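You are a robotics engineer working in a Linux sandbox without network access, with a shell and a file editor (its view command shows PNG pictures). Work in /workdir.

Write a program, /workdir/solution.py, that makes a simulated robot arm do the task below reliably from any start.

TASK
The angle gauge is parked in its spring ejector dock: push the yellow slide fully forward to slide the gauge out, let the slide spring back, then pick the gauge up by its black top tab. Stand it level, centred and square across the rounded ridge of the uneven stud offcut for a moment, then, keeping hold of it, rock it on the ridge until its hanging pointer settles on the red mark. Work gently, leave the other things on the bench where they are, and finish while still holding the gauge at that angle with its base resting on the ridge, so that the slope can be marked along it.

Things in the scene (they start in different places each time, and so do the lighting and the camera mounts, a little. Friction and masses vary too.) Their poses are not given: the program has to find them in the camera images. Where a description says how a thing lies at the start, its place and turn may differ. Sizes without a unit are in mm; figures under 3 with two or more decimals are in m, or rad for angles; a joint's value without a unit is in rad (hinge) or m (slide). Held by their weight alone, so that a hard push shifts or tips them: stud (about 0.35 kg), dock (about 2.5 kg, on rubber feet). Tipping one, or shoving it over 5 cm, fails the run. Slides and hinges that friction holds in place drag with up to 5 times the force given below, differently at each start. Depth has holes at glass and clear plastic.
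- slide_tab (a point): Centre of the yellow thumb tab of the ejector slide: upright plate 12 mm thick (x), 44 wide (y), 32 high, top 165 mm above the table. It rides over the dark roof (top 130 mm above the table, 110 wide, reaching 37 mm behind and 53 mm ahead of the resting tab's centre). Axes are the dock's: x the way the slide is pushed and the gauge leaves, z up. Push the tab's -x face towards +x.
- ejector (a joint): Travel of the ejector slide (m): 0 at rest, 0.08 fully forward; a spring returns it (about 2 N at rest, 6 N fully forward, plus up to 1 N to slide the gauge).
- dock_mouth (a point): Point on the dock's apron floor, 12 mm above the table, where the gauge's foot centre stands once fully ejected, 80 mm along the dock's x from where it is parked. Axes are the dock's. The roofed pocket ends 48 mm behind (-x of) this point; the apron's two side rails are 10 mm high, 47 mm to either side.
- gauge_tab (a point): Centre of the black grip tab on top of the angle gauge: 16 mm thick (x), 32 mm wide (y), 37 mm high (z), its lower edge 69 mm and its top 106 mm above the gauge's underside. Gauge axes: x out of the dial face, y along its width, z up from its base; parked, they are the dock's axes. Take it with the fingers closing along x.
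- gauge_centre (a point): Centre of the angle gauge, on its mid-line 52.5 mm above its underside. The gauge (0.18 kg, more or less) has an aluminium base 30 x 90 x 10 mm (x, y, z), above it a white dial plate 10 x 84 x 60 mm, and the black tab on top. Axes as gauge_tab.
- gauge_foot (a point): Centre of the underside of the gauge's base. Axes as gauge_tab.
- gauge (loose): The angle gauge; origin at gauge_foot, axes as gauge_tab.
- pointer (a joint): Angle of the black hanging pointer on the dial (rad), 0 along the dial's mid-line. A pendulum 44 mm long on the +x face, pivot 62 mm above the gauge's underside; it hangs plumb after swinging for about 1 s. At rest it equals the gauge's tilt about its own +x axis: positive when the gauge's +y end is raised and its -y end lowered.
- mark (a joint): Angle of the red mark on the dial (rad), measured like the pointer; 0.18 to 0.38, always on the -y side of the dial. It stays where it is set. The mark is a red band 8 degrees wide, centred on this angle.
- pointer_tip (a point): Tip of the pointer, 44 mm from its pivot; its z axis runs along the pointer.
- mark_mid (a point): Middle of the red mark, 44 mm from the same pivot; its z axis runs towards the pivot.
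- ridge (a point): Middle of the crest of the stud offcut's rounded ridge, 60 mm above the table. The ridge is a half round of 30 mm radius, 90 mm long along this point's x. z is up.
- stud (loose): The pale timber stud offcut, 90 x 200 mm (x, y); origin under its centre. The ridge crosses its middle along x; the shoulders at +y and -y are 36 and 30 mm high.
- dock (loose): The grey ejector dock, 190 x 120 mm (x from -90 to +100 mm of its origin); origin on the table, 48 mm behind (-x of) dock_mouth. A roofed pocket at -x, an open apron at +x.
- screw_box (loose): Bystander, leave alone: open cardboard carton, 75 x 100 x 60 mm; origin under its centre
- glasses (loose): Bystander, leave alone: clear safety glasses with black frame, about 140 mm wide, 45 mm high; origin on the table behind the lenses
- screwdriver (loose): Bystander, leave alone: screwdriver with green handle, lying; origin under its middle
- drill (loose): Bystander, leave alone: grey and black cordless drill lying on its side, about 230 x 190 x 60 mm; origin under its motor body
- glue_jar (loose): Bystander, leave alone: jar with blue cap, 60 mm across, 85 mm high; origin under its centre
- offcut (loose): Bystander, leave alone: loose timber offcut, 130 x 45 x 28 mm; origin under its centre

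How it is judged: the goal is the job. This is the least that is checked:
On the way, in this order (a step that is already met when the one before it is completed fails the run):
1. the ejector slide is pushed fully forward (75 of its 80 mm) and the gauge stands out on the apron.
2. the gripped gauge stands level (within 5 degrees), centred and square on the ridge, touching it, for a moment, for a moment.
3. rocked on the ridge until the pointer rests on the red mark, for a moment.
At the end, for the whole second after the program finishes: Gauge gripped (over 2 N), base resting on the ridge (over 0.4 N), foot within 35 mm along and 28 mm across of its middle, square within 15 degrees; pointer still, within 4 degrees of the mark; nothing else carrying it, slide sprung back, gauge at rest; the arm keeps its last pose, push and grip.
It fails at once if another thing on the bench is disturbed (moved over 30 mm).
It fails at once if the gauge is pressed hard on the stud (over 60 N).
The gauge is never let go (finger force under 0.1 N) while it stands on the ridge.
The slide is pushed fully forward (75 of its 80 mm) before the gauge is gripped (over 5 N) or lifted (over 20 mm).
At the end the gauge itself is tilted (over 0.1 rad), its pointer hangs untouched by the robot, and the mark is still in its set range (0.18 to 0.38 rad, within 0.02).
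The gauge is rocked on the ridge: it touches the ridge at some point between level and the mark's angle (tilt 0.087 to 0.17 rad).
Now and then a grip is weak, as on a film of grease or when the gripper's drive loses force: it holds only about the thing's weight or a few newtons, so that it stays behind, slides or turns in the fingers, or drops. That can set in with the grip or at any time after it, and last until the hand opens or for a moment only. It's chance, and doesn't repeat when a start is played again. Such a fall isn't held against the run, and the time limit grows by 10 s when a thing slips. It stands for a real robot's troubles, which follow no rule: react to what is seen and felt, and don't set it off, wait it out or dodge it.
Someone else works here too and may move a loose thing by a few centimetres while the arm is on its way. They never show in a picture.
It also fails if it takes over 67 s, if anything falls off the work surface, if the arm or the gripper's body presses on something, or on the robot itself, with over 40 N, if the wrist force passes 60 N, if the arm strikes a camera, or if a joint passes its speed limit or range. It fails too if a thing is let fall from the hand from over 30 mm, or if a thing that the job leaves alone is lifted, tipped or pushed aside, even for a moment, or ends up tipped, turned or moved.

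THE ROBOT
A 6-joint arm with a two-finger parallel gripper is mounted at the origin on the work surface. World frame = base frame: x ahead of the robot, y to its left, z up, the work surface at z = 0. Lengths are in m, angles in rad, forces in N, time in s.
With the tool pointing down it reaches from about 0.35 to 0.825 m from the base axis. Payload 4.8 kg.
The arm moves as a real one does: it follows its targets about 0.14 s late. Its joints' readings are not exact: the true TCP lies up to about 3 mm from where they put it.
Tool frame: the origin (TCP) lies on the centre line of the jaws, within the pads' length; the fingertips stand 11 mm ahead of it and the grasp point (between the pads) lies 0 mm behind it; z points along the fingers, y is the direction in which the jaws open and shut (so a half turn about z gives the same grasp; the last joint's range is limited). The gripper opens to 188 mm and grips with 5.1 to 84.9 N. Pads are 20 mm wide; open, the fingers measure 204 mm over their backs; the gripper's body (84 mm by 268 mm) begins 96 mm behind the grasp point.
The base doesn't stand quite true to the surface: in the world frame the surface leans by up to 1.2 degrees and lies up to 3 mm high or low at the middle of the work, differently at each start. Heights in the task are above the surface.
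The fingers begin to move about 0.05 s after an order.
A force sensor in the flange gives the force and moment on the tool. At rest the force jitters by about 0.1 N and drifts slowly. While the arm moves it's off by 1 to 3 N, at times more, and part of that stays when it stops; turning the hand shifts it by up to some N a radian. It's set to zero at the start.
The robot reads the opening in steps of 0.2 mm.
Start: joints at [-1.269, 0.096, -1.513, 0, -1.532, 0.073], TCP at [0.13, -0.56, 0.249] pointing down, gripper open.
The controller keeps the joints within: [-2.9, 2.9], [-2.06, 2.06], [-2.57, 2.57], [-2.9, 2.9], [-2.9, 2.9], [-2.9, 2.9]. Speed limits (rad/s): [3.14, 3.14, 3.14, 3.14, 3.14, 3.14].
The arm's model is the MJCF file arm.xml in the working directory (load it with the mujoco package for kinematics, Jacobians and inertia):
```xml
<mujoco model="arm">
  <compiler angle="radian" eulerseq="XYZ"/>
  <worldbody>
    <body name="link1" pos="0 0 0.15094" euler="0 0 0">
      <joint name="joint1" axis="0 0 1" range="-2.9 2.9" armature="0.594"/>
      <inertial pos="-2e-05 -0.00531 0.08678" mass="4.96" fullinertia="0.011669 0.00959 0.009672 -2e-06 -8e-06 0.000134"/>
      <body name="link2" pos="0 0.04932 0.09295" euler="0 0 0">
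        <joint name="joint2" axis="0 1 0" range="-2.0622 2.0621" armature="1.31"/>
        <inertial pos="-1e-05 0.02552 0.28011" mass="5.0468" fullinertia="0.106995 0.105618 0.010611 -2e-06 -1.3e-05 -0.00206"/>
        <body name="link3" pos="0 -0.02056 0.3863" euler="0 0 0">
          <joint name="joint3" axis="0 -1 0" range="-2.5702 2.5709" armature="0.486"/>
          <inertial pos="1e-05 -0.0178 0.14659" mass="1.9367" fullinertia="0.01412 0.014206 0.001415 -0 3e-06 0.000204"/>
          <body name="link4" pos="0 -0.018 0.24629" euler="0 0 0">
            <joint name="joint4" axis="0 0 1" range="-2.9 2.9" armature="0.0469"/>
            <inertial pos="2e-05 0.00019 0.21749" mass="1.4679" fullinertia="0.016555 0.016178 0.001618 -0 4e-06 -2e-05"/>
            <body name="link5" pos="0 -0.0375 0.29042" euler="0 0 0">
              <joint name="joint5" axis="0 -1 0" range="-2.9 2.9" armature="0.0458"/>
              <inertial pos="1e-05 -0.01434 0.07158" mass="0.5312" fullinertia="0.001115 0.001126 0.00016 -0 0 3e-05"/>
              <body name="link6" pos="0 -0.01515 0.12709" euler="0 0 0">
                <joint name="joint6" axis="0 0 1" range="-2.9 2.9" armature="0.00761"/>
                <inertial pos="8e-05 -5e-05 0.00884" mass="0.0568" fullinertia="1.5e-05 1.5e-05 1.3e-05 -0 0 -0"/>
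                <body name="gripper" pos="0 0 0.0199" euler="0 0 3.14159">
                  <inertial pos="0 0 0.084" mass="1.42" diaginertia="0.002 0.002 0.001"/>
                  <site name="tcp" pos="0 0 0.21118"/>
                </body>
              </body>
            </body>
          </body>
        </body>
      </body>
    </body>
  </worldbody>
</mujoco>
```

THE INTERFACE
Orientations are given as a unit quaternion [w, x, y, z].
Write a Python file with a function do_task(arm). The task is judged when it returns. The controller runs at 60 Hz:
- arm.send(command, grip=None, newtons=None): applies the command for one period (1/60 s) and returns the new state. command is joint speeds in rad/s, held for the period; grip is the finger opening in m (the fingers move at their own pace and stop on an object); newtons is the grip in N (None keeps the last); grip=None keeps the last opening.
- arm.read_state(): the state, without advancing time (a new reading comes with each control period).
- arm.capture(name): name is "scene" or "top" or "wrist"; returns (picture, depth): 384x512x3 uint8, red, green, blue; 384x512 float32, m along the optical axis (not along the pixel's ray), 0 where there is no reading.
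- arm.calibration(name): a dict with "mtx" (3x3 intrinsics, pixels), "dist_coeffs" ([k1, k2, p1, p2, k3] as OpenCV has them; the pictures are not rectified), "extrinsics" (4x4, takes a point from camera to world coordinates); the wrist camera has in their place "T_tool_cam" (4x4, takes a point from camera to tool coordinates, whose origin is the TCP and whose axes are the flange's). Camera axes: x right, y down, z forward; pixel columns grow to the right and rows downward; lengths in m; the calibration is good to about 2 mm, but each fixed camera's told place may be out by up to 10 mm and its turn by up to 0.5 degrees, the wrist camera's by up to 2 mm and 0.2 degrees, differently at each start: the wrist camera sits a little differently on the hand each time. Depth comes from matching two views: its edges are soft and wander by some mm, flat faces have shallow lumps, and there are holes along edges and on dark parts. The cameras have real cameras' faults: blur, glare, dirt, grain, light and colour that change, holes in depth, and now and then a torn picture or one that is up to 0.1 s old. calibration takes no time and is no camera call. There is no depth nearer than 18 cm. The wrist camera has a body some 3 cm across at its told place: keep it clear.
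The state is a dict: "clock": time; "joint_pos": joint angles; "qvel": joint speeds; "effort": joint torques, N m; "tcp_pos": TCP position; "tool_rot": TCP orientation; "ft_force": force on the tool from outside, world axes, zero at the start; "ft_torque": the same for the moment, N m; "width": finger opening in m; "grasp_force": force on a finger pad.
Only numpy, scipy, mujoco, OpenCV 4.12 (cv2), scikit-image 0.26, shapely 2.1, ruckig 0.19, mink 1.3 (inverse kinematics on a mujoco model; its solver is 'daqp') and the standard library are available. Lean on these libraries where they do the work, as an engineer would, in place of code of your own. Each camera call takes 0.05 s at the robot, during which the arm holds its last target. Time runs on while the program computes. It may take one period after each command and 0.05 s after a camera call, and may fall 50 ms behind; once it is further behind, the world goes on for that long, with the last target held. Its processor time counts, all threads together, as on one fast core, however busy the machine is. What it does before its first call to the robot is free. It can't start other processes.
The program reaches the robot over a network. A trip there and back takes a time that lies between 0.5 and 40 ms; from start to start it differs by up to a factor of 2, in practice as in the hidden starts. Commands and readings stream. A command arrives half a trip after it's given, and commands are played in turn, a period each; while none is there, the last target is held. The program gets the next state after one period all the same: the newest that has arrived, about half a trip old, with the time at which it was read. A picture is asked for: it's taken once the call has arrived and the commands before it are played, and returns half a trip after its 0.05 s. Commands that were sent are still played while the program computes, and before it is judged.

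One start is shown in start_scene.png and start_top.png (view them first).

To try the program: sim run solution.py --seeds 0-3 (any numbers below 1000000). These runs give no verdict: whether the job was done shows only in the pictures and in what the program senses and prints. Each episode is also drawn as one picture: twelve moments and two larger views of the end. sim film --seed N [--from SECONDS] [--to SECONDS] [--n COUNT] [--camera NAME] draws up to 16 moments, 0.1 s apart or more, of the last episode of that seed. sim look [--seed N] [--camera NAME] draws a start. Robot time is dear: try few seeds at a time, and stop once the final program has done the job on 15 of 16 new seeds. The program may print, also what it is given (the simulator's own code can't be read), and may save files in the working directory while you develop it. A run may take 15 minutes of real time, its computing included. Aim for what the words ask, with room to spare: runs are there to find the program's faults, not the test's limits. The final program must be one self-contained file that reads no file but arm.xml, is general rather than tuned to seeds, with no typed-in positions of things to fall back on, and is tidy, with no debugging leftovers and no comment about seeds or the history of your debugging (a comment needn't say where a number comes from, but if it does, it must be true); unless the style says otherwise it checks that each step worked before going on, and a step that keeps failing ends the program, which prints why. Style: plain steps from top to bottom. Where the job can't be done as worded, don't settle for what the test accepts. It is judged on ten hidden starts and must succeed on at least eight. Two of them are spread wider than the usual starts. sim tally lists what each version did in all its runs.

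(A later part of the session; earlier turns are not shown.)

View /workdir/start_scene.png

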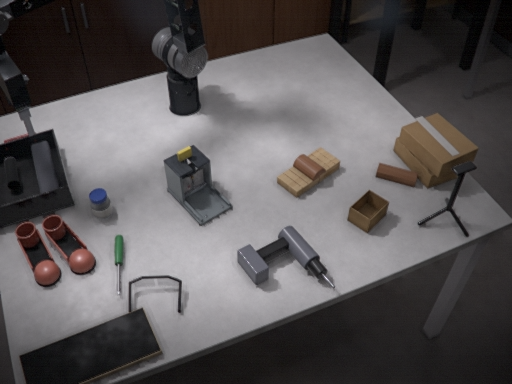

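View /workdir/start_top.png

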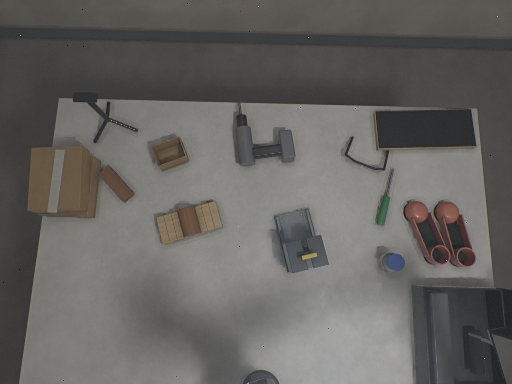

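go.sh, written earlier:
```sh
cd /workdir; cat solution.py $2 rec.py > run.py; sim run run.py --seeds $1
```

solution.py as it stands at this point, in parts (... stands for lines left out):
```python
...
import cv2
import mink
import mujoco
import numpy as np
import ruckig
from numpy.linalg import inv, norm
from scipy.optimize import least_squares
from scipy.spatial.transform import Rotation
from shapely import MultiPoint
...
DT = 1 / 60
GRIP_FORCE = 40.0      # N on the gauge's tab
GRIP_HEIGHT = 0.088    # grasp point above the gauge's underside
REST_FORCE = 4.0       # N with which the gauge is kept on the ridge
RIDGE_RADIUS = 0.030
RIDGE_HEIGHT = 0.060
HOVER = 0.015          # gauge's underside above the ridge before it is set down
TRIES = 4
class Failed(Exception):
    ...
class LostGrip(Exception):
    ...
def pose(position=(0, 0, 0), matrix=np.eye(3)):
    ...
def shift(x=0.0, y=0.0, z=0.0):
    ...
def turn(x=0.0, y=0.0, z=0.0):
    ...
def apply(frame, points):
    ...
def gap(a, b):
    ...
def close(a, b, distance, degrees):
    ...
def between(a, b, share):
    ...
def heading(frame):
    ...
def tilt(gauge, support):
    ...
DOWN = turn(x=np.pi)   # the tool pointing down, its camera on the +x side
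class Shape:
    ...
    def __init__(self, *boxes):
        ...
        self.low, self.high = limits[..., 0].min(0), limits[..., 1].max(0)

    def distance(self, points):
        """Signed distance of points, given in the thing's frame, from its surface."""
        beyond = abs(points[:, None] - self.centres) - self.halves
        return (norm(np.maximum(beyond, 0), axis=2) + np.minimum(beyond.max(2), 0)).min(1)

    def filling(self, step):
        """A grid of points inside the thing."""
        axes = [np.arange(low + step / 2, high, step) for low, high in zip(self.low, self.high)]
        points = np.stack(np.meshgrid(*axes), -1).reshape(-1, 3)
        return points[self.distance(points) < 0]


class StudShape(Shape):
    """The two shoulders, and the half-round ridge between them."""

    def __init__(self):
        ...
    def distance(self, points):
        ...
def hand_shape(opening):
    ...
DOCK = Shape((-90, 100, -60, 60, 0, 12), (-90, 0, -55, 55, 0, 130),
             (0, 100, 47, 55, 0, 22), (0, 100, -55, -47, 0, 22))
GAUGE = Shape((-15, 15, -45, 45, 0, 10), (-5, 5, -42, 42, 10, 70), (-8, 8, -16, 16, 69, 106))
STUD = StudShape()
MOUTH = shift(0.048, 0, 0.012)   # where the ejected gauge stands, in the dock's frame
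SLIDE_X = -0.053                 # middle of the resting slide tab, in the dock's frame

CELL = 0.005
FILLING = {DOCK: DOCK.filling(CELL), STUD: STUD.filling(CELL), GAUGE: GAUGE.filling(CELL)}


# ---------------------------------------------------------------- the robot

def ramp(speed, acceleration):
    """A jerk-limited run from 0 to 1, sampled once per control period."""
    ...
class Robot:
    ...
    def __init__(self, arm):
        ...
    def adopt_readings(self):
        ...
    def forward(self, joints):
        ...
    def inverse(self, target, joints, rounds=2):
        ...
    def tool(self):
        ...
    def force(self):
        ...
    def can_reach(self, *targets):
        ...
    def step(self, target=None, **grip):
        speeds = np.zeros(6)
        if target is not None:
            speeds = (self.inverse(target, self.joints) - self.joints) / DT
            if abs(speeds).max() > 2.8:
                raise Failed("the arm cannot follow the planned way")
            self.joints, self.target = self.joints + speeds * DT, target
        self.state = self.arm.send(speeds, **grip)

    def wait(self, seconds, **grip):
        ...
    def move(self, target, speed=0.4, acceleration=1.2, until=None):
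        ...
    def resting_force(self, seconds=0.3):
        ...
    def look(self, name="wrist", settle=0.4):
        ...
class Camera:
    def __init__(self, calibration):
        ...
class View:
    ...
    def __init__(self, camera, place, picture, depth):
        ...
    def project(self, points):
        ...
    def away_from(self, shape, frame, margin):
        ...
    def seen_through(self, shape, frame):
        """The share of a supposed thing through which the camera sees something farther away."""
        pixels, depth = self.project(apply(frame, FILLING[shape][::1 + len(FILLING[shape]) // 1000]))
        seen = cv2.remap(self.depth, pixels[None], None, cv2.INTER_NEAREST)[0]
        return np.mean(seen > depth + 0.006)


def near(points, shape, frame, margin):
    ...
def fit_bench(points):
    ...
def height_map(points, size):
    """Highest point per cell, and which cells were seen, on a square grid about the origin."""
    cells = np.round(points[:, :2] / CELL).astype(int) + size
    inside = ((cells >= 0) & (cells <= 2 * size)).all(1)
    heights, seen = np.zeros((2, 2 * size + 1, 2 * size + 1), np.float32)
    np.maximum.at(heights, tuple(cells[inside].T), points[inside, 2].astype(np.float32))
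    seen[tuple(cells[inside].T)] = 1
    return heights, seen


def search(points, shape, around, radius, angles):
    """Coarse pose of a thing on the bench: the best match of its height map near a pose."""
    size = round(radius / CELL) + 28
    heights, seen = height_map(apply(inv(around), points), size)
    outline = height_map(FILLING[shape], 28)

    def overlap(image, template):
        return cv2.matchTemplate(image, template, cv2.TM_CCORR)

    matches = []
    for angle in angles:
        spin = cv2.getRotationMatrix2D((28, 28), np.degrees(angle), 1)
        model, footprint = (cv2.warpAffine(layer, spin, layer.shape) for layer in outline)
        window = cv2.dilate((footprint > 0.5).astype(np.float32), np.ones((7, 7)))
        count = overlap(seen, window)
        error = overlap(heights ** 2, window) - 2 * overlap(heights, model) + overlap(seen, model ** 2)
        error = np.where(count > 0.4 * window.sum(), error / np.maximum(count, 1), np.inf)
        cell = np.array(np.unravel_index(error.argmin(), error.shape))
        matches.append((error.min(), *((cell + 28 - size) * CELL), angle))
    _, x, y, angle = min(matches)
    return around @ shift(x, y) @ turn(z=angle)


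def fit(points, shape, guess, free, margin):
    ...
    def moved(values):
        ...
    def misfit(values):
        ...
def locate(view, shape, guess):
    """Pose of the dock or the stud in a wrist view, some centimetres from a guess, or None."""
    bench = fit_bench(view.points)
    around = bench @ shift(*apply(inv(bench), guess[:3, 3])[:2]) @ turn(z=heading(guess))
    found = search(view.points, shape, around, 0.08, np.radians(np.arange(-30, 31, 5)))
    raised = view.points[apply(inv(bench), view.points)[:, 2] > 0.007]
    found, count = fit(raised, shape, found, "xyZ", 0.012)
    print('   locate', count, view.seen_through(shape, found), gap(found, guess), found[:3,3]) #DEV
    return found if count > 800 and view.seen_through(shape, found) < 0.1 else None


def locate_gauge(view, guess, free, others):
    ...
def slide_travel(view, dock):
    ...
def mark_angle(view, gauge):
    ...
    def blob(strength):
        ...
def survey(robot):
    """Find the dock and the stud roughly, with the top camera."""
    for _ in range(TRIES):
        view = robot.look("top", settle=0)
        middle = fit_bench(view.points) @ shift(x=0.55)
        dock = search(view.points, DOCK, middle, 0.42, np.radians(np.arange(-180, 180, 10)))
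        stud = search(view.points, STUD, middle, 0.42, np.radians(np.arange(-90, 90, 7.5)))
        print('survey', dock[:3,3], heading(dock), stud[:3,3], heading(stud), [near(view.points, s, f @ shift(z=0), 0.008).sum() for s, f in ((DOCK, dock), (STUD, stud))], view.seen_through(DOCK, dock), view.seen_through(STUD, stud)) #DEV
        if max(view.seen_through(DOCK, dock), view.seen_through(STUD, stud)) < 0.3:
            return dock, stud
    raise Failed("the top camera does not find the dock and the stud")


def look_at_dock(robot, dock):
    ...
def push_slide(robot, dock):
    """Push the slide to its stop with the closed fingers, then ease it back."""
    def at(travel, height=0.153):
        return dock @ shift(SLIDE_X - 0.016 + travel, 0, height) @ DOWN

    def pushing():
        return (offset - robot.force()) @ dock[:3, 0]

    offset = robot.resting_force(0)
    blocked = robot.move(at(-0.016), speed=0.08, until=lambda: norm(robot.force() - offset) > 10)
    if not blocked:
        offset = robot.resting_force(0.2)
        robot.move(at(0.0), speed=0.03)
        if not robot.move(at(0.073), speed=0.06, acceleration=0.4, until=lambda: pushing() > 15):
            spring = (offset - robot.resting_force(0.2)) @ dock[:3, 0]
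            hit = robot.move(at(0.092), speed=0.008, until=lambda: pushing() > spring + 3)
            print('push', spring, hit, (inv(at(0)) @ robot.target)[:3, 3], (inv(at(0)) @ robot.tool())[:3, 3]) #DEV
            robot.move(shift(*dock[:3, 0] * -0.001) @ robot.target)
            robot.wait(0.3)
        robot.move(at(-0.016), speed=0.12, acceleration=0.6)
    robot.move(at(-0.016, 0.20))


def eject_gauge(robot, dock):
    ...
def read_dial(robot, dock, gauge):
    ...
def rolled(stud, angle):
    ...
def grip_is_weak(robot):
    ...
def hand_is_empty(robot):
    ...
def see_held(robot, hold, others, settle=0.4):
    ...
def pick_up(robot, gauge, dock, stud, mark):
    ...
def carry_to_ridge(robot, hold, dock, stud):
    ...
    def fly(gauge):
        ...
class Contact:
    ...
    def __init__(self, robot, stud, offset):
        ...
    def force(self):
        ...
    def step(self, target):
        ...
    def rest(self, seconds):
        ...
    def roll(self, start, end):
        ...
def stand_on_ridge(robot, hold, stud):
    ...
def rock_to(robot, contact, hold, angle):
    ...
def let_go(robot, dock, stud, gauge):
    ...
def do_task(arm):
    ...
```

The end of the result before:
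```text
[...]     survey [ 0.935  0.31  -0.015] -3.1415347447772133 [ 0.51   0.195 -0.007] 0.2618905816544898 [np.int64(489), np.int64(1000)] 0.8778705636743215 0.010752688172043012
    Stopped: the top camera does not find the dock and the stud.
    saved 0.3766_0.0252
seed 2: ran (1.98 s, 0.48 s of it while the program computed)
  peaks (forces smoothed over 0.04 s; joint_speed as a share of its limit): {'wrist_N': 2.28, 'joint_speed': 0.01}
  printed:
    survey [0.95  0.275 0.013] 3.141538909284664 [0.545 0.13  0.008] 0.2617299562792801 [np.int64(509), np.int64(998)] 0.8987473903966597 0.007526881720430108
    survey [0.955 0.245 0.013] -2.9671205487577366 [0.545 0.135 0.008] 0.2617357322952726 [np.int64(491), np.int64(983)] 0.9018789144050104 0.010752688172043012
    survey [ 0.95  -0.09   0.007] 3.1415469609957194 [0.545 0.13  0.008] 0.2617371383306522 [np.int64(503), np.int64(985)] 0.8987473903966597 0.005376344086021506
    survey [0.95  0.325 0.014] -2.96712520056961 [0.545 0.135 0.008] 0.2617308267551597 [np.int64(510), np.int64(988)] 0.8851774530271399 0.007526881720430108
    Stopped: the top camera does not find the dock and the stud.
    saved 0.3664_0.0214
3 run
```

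```bash
cd /workdir; python - <<'E'
s=open('solution.py').read()
old=s[s.index("        count = overlap(seen, window)"):s.index("        cell = np.array(np.unravel")]
new='''        error = (overlap(heights ** 2, window) - 2 * overlap(heights, model)
                 + overlap(seen + 0.3 * (1 - seen), model ** 2))   # unseen parts count a little against it
'''
s=s.replace(old,new); open('solution.py','w').write(s)
E
cat > t1.py <<'E'
import pickle,glob,time
from solution import *
np.set_printoptions(precision=3,suppress=True)
for f in sorted(glob.glob('d/r_*.pkl')):
    o=pickle.load(open(f,'rb')); cam=Camera(o['cal']['top'])
    for n,im,d,st in o['caps'][:2]:
        if n!='top': continue
        t=time.time();view=View(cam,cam.mount,im,d)
        middle = fit_bench(view.points) @ shift(x=0.55)
        dock = search(view.points, DOCK, middle, 0.42, np.radians(np.arange(-180, 180, 10)))
        stud = search(view.points, STUD, middle, 0.42, np.radians(np.arange(-90, 90, 7.5)))
        print(f,dock[:3,3],round(heading(dock),2),stud[:3,3],round(heading(stud),2),view.seen_through(DOCK,dock),view.seen_through(STUD,stud),time.time()-t)
E
python t1.py && sh go.sh 0-2
```

```text
d/r_0.3664_0.0214.pkl [ 0.42  -0.215  0.002] 2.97 [0.545 0.13  0.008] 0.26 0.0824634655532359 0.007526881720430108 0.09267020225524902
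d/r_0.3664_0.0214.pkl [ 0.42  -0.215  0.002] 2.97 [0.545 0.13  0.008] 0.26 0.07933194154488518 0.011827956989247311 0.0877230167388916
d/r_0.3766_0.0252.pkl [ 0.37  -0.08  -0.006] 2.97 [ 0.51   0.195 -0.007] 0.13 0.07411273486430063 0.002150537634408602 0.08926033973693848
d/r_0.3766_0.0252.pkl [ 0.37  -0.08  -0.006] 2.97 [ 0.505  0.195 -0.007] 0.13 0.07515657620041753 0.004301075268817204 0.08707308769226074
d/r_0.3788_-0.0020.pkl [0.47 0.15 0.01] -2.97 [ 0.655 -0.265  0.004] 0.13 0.07724425887265135 0.02258064516129032 0.10642409324645996
d/r_0.3788_-0.0020.pkl [0.47  0.155 0.01 ] -2.97 [ 0.655 -0.265  0.004] 0.13 0.06576200417536535 0.017204301075268817 0.08826613426208496
seed 0: ran (33.63 s, 0.48 s of it while the program computed)
  peaks (forces smoothed over 0.04 s; joint_speed as a share of its limit): {'wrist_N': 8.11, 'joint_speed': 0.85}
  printed:
    survey [0.47  0.15  0.009] -2.9670554805714064 [ 0.655 -0.265  0.004] 0.1309074265540675 [np.int64(1240), np.int64(999)] 0.07724425887265135 0.02258064516129032
       locate 6276 0.029227557411273485 (np.float64(0.013519480303345667), 0.14756326188970553) [0.459 0.156 0.004]
       locate 6669 0.016701461377870562 (np.float64(0.0011471388911495047), 0.006443254512194003) [0.458 0.156 0.004]
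    push 0.024590692673414623 False [0.092 0.    0.   ] [ 0.113 -0.206  0.018]
       locate 6559 0.020876826722338204 (np.float64(0.000645020332523018), 0.003974694277112793) [0.459 0.157 0.004]
       gauge 0 0.9934895833333334 [-0.  0.  0.] [0. 0. 0.]
       slide 274 0.018719883199030236 0.16444882634465335
    push 0.42231777181371194 False [0.092 0.    0.   ] [ 0.113 -0.207  0.018]
       locate 6558 0.019832985386221295 (np.float64(0.000287092676829249), 0.002507551021497762) [0.459 0.156 0.004]
       gauge 0 0.99609375 [0. 0. 0.] [-0.  0.  0.]
       slide 262 0.018927075922772936 0.16444502488831877
    push 0.4269542469284585 False [0.092 0.    0.   ] [ 0.113 -0.206  0.018]
       locate 6583 0.017745302713987474 (np.float64(0.00015712842987453262), 0.0010277909440467026) [0.459 0.157 0.004]
       gauge 0 0.9947916666666666 [ 0.  0. -0.] [ 0. -0.  0.]
       slide 271 0.018871637538941395 0.16438262680268484
    Stopped: the gauge does not come out, or the slide does not spring back.
    saved 0.3788_-0.0020
seed 1: ran (32.91 s, 0.34 s of it while the program computed)
  peaks (forces smoothed over 0.04 s; joint_speed as a share of its limit): {'wrist_N': 9.81, 'joint_speed': 0.86}
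  printed:
    survey [ 0.37  -0.08  -0.006] 2.9670860808397146 [ 0.51   0.195 -0.007] 0.13097856738673638 [np.int64(1216), np.int64(991)] 0.07411273486430063 0.002150537634408602
       locate 5669 0.04488517745302714 (np.float64(0.021446847505717008), 0.03701425476138345) [ 0.373 -0.099  0.003]
       locate 5210 0.054279749478079335 (np.float64(0.0003913208573637913), 0.005756727335357795) [ 0.373 -0.099  0.003]
    push 0.480658638718486 False [ 0.092 -0.     0.   ] [ 0.105 -0.067  0.002]
       locate 5265 0.05741127348643006 (np.float64(0.0004562194998827245), 0.007243701222666113) [ 0.373 -0.099  0.003]
       gauge 0 0.99609375 [-0. -0.  0.] [-0. -0. -0.]
       slide 463 0.01854927162822729 0.16501826187733926
    push 0.38999543675564036 False [0.092 0.    0.   ] [ 0.105 -0.065  0.002]
       locate 5187 0.05219206680584551 (np.float64(0.0002620120140433336), 0.00410206161442359) [ 0.373 -0.099  0.003]
       gauge 0 0.9934895833333334 [0. 0. 0.] [ 0. -0. -0.]
       slide 467 0.018831784572136696 0.16502786476244657
    push 0.2866127365512618 False [0.092 0.    0.   ] [ 0.105 -0.066  0.002]
       locate 5261 0.049060542797494784 (np.float64(0.0005675465317674788), 0.006137264770731627) [ 0.373 -0.099  0.003]
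       gauge 0 0.9986979166666666 [-0.  0.  0.] [ 0. -0. -0.]
       slide 449 0.018161013811459188 0.16507774917575052
    Stopped: the gauge does not come out, or the slide does not spring back.
    saved 0.3766_0.0252
seed 2: ran (36.96 s, 0.73 s of it while the program computed)
  peaks (forces smoothed over 0.04 s; joint_speed as a share of its limit): {'wrist_N': 13.02, 'joint_speed': 0.77}
  printed:
    survey [ 0.42  -0.215  0.002] 2.9670248802714103 [0.545 0.13  0.008] 0.2617299562792801 [np.int64(1297), np.int64(998)] 0.081419624217119 0.007526881720430108
       locate 4822 0.06680584551148225 (np.float64(0.012587326776659821), 0.031229776938080815) [ 0.41  -0.22  -0.003]
       locate 4987 0.059498956158663886 (np.float64(0.0022961019541986078), 0.007357607581152627) [ 0.409 -0.223 -0.003]
    push 8.927127658495811 False [0.092 0.    0.   ] [ 0.084 -0.001 -0.001]
       locate 5674 0.05219206680584551 (np.float64(0.06299522341778915), 0.03685130981121412) [ 0.348 -0.209 -0.003]
       locate 4880 0.06367432150313153 (np.float64(0.0031935353541603247), 0.043137410471290265) [ 0.35  -0.211 -0.003]
       gauge 0 0.99609375 [0. 0. 0.] [ 0. -0.  0.]
       slide 435 0.0191374529039502 0.16392914989148383
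    push 9.504754147407233 False [0.092 0.    0.   ] [ 0.084 -0.001 -0.001]
       locate 5641 0.061586638830897704 (np.float64(0.057715155095857756), 0.0400783592346476) [ 0.293 -0.207 -0.003]
       locate 4953 0.060542797494780795 (np.float64(0.001956420069185649), 0.029839512756770315) [ 0.292 -0.205 -0.004]
       gauge 0 0.9986979166666666 [0. 0. 0.] [-0.  0. -0.]
       slide 432 0.018601669013078144 0.16391726414267843
    push 9.35333150663909 False [0.092 0.    0.   ] [ 0.084 -0.001 -0.001]
       locate 5729 0.05219206680584551 (np.float64(0.059690903690098086), 0.05890278830177509) [ 0.232 -0.199 -0.004]
       locate 4928 0.05741127348643006 (np.float64(0.0018137931813725185), 0.05633886254255872) [ 0.233 -0.197 -0.004]
       locate 5003 0.05845511482254697 (np.float64(0.0015620523917984257), 0.0006656563498989952) [ 0.234 -0.196 -0.004]
       gauge 0 1.0 [ 0. -0.  0.] [-0.  0.  0.]
       slide 437 0.01880731222237659 0.16386687133556205
    Stopped: the gauge does not come out, or the slide does not spring back.
    saved 0.3664_0.0214
seed 0 drawn, picture: /workdir/pics/film_11_0.png
seed 1 drawn, picture: /workdir/pics/film_11_1.png
seed 2 drawn, picture: /workdir/pics/film_11_2.png
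3 run
```

View /workdir/pics/film_11_2.png

```bash
cd /workdir; python -c "
import pickle,numpy as np
o=pickle.load(open('d/r_0.3664_0.0214.pkl','rb'))
for c,s in o['log'][::8]:
  if 6<s['clock']<14: print('%.2f'%s['clock'],s['tcp_pos'].round(4),s['ft_force'].round(1))
"
```

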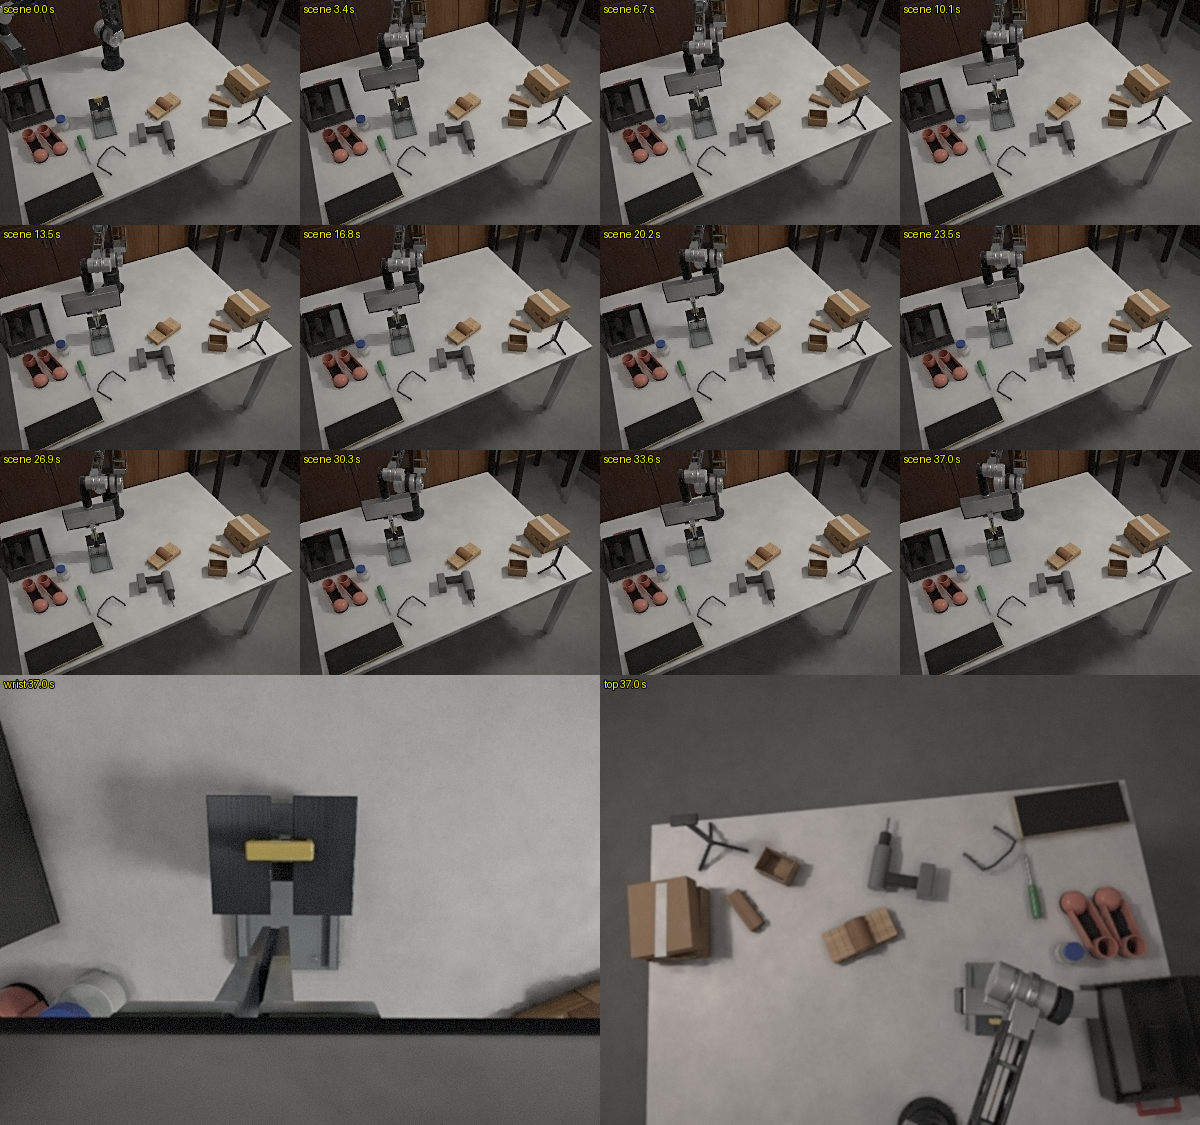

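```text
6.01 [ 0.4927 -0.2406  0.1494] [-3.  -0.4 -0.6]
6.14 [ 0.4902 -0.2396  0.1464] [-2.9 -0.5 -2.3]
6.28 [ 0.4867 -0.2385  0.1473] [-2.6 -1.1 -1.9]
6.41 [ 0.4831 -0.2374  0.1484] [-2.9 -0.6 -1.9]
6.54 [ 0.4795 -0.2363  0.149 ] [-2.6 -0.6 -1.6]
6.67 [ 0.4776 -0.2358  0.1493] [-3.  -0.2 -1.8]
6.81 [ 0.4753 -0.2355  0.1493] [-1.8 -0.5 -1.4]
6.94 [ 0.4698 -0.235   0.1494] [-2.6 -0.  -1.4]
7.08 [ 0.4621 -0.2338  0.1495] [-2.7 -0.4 -2. ]
7.21 [ 0.4568 -0.2332  0.1497] [ 8.7 -2.8 -7.4]
7.34 [ 0.4501 -0.2321  0.1505] [ 7.  -1.6 -5.2]
7.47 [ 0.4422 -0.2308  0.1501] [ 6.7 -2.2 -7.3]
7.61 [ 0.4342 -0.2296  0.1496] [ 8.  -2.1 -7.4]
7.74 [ 0.4268 -0.2286  0.1498] [ 6.1 -1.5 -7.3]
7.88 [ 0.4188 -0.2275  0.1496] [ 6.  -2.2 -7.7]
8.01 [ 0.4125 -0.2264  0.1495] [ 5.  -1.5 -7.4]
8.14 [ 0.4109 -0.2262  0.1495] [ 5.7 -1.4 -7.7]
8.28 [ 0.4108 -0.2262  0.1495] [ 5.8 -1.7 -7.8]
8.41 [ 0.4107 -0.2262  0.1495] [ 6.  -1.6 -7.6]
8.54 [ 0.4104 -0.2261  0.1496] [ 6.3 -1.9 -7.9]
8.68 [ 0.4096 -0.226   0.1497] [ 6.5 -1.4 -7.3]
8.81 [ 0.4088 -0.2259  0.1499] [ 7.  -1.9 -7. ]
8.94 [ 0.408  -0.2258  0.1501] [ 7.2 -1.3 -6.9]
9.07 [ 0.4072 -0.2257  0.1502] [ 7.2 -1.1 -6.5]
9.21 [ 0.4064 -0.2256  0.1504] [ 7.7 -1.2 -6.4]
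9.34 [ 0.4056 -0.2255  0.1505] [ 7.9 -0.9 -5.7]
9.47 [ 0.4048 -0.2254  0.1507] [ 8.  -0.9 -5.3]
9.61 [ 0.404  -0.2252  0.1509] [ 8.2 -0.8 -5.2]
9.74 [ 0.4016 -0.2249  0.1499] [ 6.7 -2.3 -9.3]
9.88 [ 0.3991 -0.2244  0.1495] [ 5.4 -2.1 -8.4]
10.01 [ 0.3983 -0.2243  0.1497] [ 6.  -1.9 -7.8]
10.14 [ 0.3976 -0.2241  0.1498] [ 6.4 -1.7 -7.8]
10.28 [ 0.3968 -0.224   0.15  ] [ 6.8 -1.7 -7.6]
10.41 [ 0.396  -0.2239  0.1501] [ 7.1 -1.5 -6.9]
10.54 [ 0.3953 -0.2238  0.1503] [ 7.3 -1.5 -6.9]
10.68 [ 0.3945 -0.2237  0.1505] [ 8.  -1.1 -6.4]
10.81 [ 0.3937 -0.2236  0.1506] [ 7.8 -0.9 -5.8]
10.94 [ 0.3936 -0.2236  0.1506] [ 7.7 -1.2 -5.9]
11.07 [ 0.3936 -0.2236  0.1506] [ 8.1 -1.3 -6. ]
11.21 [ 0.3936 -0.2236  0.1506] [ 8.  -1.4 -5.8]
11.34 [ 0.3936 -0.2236  0.1506] [ 7.9 -1.3 -6.1]
11.47 [ 0.3948 -0.2239  0.1504] [ 7.3  0.2 -5.1]
11.61 [ 0.3976 -0.2246  0.1494] [-5.3  0.9 -1.3]
11.74 [ 0.4128 -0.2271  0.1495] [-3.2  0.3 -1.1]
11.88 [ 0.4304 -0.2295  0.1495] [-3.1 -0.6 -1.3]
12.01 [ 0.4473 -0.2316  0.1494] [-3.5 -0.6 -1.3]
12.14 [ 0.464  -0.2336  0.1493] [-3.4  0.  -2.1]
12.28 [ 0.4797 -0.2363  0.1493] [-2.8 -0.8 -1.3]
12.41 [ 0.4926 -0.2406  0.1492] [ 0.7 -1.9 -2.3]
12.54 [ 0.4944 -0.2413  0.1493] [-3.4 -0.3 -2. ]
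12.68 [ 0.4931 -0.2407  0.1529] [-3.5 -0.5 -2.5]
12.81 [ 0.4927 -0.2405  0.1687] [-3.4  0.1 -1.5]
12.94 [ 0.4939 -0.241   0.1889] [-3.1 -0.3 -0.3]
13.07 [ 0.4934 -0.2407  0.1952] [-2.8 -0.5 -1.6]
13.21 [ 0.4929 -0.2405  0.1957] [-3.1 -0.5 -2.1]
13.34 [ 0.4929 -0.2405  0.196 ] [-3.1 -0.6 -1.9]
13.59 [ 0.4928 -0.241   0.1963] [-3.5 -0.6 -2. ]
13.72 [ 0.4926 -0.2413  0.1967] [-3.  -0.2 -3. ]
13.86 [ 0.4863 -0.2415  0.1992] [-0.6 -1.2 -2.1]
13.99 [ 0.4638 -0.2391  0.199 ] [-3.1 -0.6 -1.6]
```

```bash
cd /workdir; python - <<'E'
s=open('solution.py').read()
def rep(a,b):
    global s
    assert a in s,a
    s=s.replace(a,b)
rep('''    def filling(self, step):
        """A grid of points inside the thing."""
        axes = [np.arange(low + step / 2, high, step) for low, high in zip(self.low, self.high)]
        points = np.stack(np.meshgrid(*axes), -1).reshape(-1, 3)
        return points[self.distance(points) < 0]
''','''    def filling(self, steps):
        """A grid of points inside the thing."""
        axes = [np.arange(low + step / 2, high, step) for low, high, step in zip(self.low, self.high, steps)]
        points = np.stack(np.meshgrid(*axes), -1).reshape(-1, 3)
        return points[self.distance(points) < 0]

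    def top(self, step):
        """A grid of points on the thing as seen from above."""
        points = self.filling((step, step, 0.001))
        return points[self.distance(points + (0, 0, 0.001)) >= 0]
''')
rep('''FILLING = {DOCK: DOCK.filling(CELL), STUD: STUD.filling(CELL), GAUGE: GAUGE.filling(CELL)}''',
'''SAMPLES = {DOCK: DOCK.top(CELL / 2), STUD: STUD.top(CELL / 2), GAUGE: GAUGE.filling([CELL] * 3)}''')
rep('FILLING[shape][::1 + len(FILLING[shape]) // 1000]','SAMPLES[shape][::1 + len(SAMPLES[shape]) // 1000]')
rep('FILLING[shape], 28','SAMPLES[shape], 28')
rep('''    """Highest point per cell, and which cells were seen, on a square grid about the origin."""''',
'''    """Height per cell, and which cells were seen, on a square grid about the origin.

    Heights are given by their square root, so that low parts such as the dock's apron count too.
    """''')
rep("    return heights, seen\n","    return np.sqrt(np.maximum(heights - 0.004, 0)), seen\n")
rep('''            if abs(speeds).max() > 2.8:
''','''            if abs(speeds).max() > 2.8 or not close(self.forward(self.joints + speeds * DT), target, 0.003, 1):
''')
rep('''    def at(travel, height=0.153):
        return dock @ shift(SLIDE_X - 0.016 + travel, 0, height) @ DOWN
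''','''    def at(travel, height=0.155):
        # The way dips a little, so that the fingers' friction holds the dock down and does not lift it.
        return dock @ shift(SLIDE_X - 0.016 + travel, 0, height - 0.04 * travel) @ DOWN
''')
rep("at(0.092), speed=0.008, until=lambda: pushing() > spring + 3","at(0.088), speed=0.008, until=lambda: pushing() > spring + 2")
open('solution.py','w').write(s)
E
cat >> t1.py <<'E'
import cv2
for f in sorted(glob.glob('d/p*.pkl')):
    o=pickle.load(open(f,'rb')); cam=Camera(o['top'][0])
    for im,d in o['top'][1]:
        view=View(cam,cam.mount,im,d)
        middle = fit_bench(view.points) @ shift(x=0.55)
        dock = search(view.points, DOCK, middle, 0.42, np.radians(np.arange(-180, 180, 10)))
        d2=search(view.points, DOCK, dock@shift(-.09)@turn(z=np.pi), 0.02, np.radians(np.arange(-10, 11, 10)))
        print(f,dock[:3,3],round(heading(dock),2),view.seen_through(DOCK,dock),view.seen_through(DOCK,d2))
E
python t1.py
```

```text
d/r_0.3664_0.0214.pkl [ 0.505 -0.235  0.002] -0.17 [0.545 0.135 0.008] 0.26 0.12719298245614036 0.14479166666666668 0.08785033226013184
d/r_0.3766_0.0252.pkl [ 0.455 -0.1   -0.008] -0.17 [ 0.51   0.2   -0.007] 0.13 0.13925438596491227 0.12083333333333333 0.09169840812683105
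d/r_0.3788_-0.0020.pkl [0.555 0.16  0.009] 0.0 [ 0.66  -0.265  0.004] 0.13 0.12390350877192982 0.14583333333333334 0.08779382705688477
d/p0_1364.pkl [ 0.455 -0.1   -0.008] -0.17 0.15789473684210525 0.6162280701754386
d/p0_1364.pkl [ 0.455 -0.1   -0.008] -0.17 0.1337719298245614 0.5603070175438597
d/p1_1362.pkl [0.555 0.16  0.009] 0.0 0.14583333333333334 0.5800438596491229
d/p1_1362.pkl [0.555 0.16  0.01 ] 0.0 0.14692982456140352 0.5646929824561403
```

```bash
cd /workdir; sed -i 's/view.seen_through(shape, found) < 0.1 else/view.seen_through(shape, found) < 0.25 else/; s/seen_through(STUD, stud)) < 0.3:/seen_through(STUD, stud)) < 0.35:/' solution.py; sh go.sh 2
```

```text
seed 2: ran (33.68 s, 0.74 s of it while the program computed)
  peaks (forces smoothed over 0.04 s; joint_speed as a share of its limit): {'wrist_N': 15.02, 'joint_speed': 0.53}; upsets: ['stud was moved 19 mm at 22.1 s']
  printed:
    survey [ 0.505 -0.235  0.002] -0.17456777331838316 [0.545 0.135 0.008] 0.2617299562792801 [np.int64(1148), np.int64(989)] 0.12719298245614036 0.146875
       locate 8628 0.08114035087719298 (np.float64(0.015337492402996734), 0.015509101582088453) [ 0.491 -0.234 -0.003]
       locate 9110 0.09978070175438597 (np.float64(0.0003870195591950367), 0.004990096345048727) [ 0.491 -0.234 -0.003]
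    push 6.472204612682435 True [0.086 0.    0.003] [0.084 0.    0.004]
       locate 7354 0.08662280701754387 (np.float64(0.0008243300854520624), 0.0084605915335095) [ 0.491 -0.235 -0.004]
       gauge 1501 0.0078125 [-0.512  0.474 -0.206] [-0.     0.    -1.021]
       slide 417 0.0031749072322606667 0.16397046647845198
       gauge 3590 0.0 [ 2.169 -0.043  1.574] [ 0.   -0.    0.43]
       mark 0.25056747 0.37919474 -0.00033375407912139787 -0.010146720076578315 0.03940005689956261 0.22491341062980663
       gauge 3601 0.0 [-0.017 -0.462 -0.092] [-0.     0.     0.112]
       mark 0.23458637 0.38949704 0.0001664393590277126 -0.009658122254345106 0.03916114452621428 0.22518376480538596
       gauge 3598 0.0 [ 0.064  0.608 -0.018] [ 0.     0.    -0.002]
       mark 0.23258509 0.37369394 -0.0005926519423696112 -0.010276798893656089 0.039113860535866164 0.221911087546754
       gauge 1091 0.0234375 [ 0.399 -1.927 -1.453] [ 0.    -0.    -0.619]
       gauge 1540 0.0013020833333333333 [0.004 0.643 0.228] [0.461 0.    0.   ]
       gauge 1476 0.00390625 [-0.115 -0.224  0.082] [-0.305 -0.     0.   ]
       locate 4255 0.051041666666666666 (np.float64(0.015982763402237872), 0.05919319392880484) [0.552 0.122 0.002]
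       gauge 1492 0.005208333333333333 [0.275 0.102 0.035] [0.242 0.    0.   ]
       locate 4794 0.05520833333333333 (np.float64(0.0006776149059875343), 0.0036976612818403207) [0.553 0.123 0.002]
    touch [ 0.678 -0.069  1.144] 25.8917
       gauge 1498 0.00390625 [-0.096 -0.081  0.068] [-0.073  0.    -0.   ]
    rock 0.0 -0.001668864925661377 8.702981489543191 0.0017423380297448402 [-0.203  0.547 -1.169] 39.92700397968292 27.3917
       gauge 1495 0.005208333333333333 [-0.085  0.237 -0.065] [0.057 0.    0.   ]
    rock 0.22491341062980663 0.22580040675809207 1.1715402835258948 -0.0006542788111117114 [ 0.842  0.55  -1.348] 39.9272346496582 30.7917
       gauge 1503 0.0026041666666666665 [-0.029 -0.006  0.034] [-0.011  0.     0.   ]
    rock 0.22491341062980663 0.2255346984509622 8.423521735907324 0.002122714746599288 [ 0.787  0.481 -1.425] 39.927581548690796 32.2917
    Done: the gauge rests on the ridge at the mark, 12.9 degrees.
    saved 0.3664_0.0214
seed 2 drawn, picture: /workdir/pics/film_12_2.png
1 run
```

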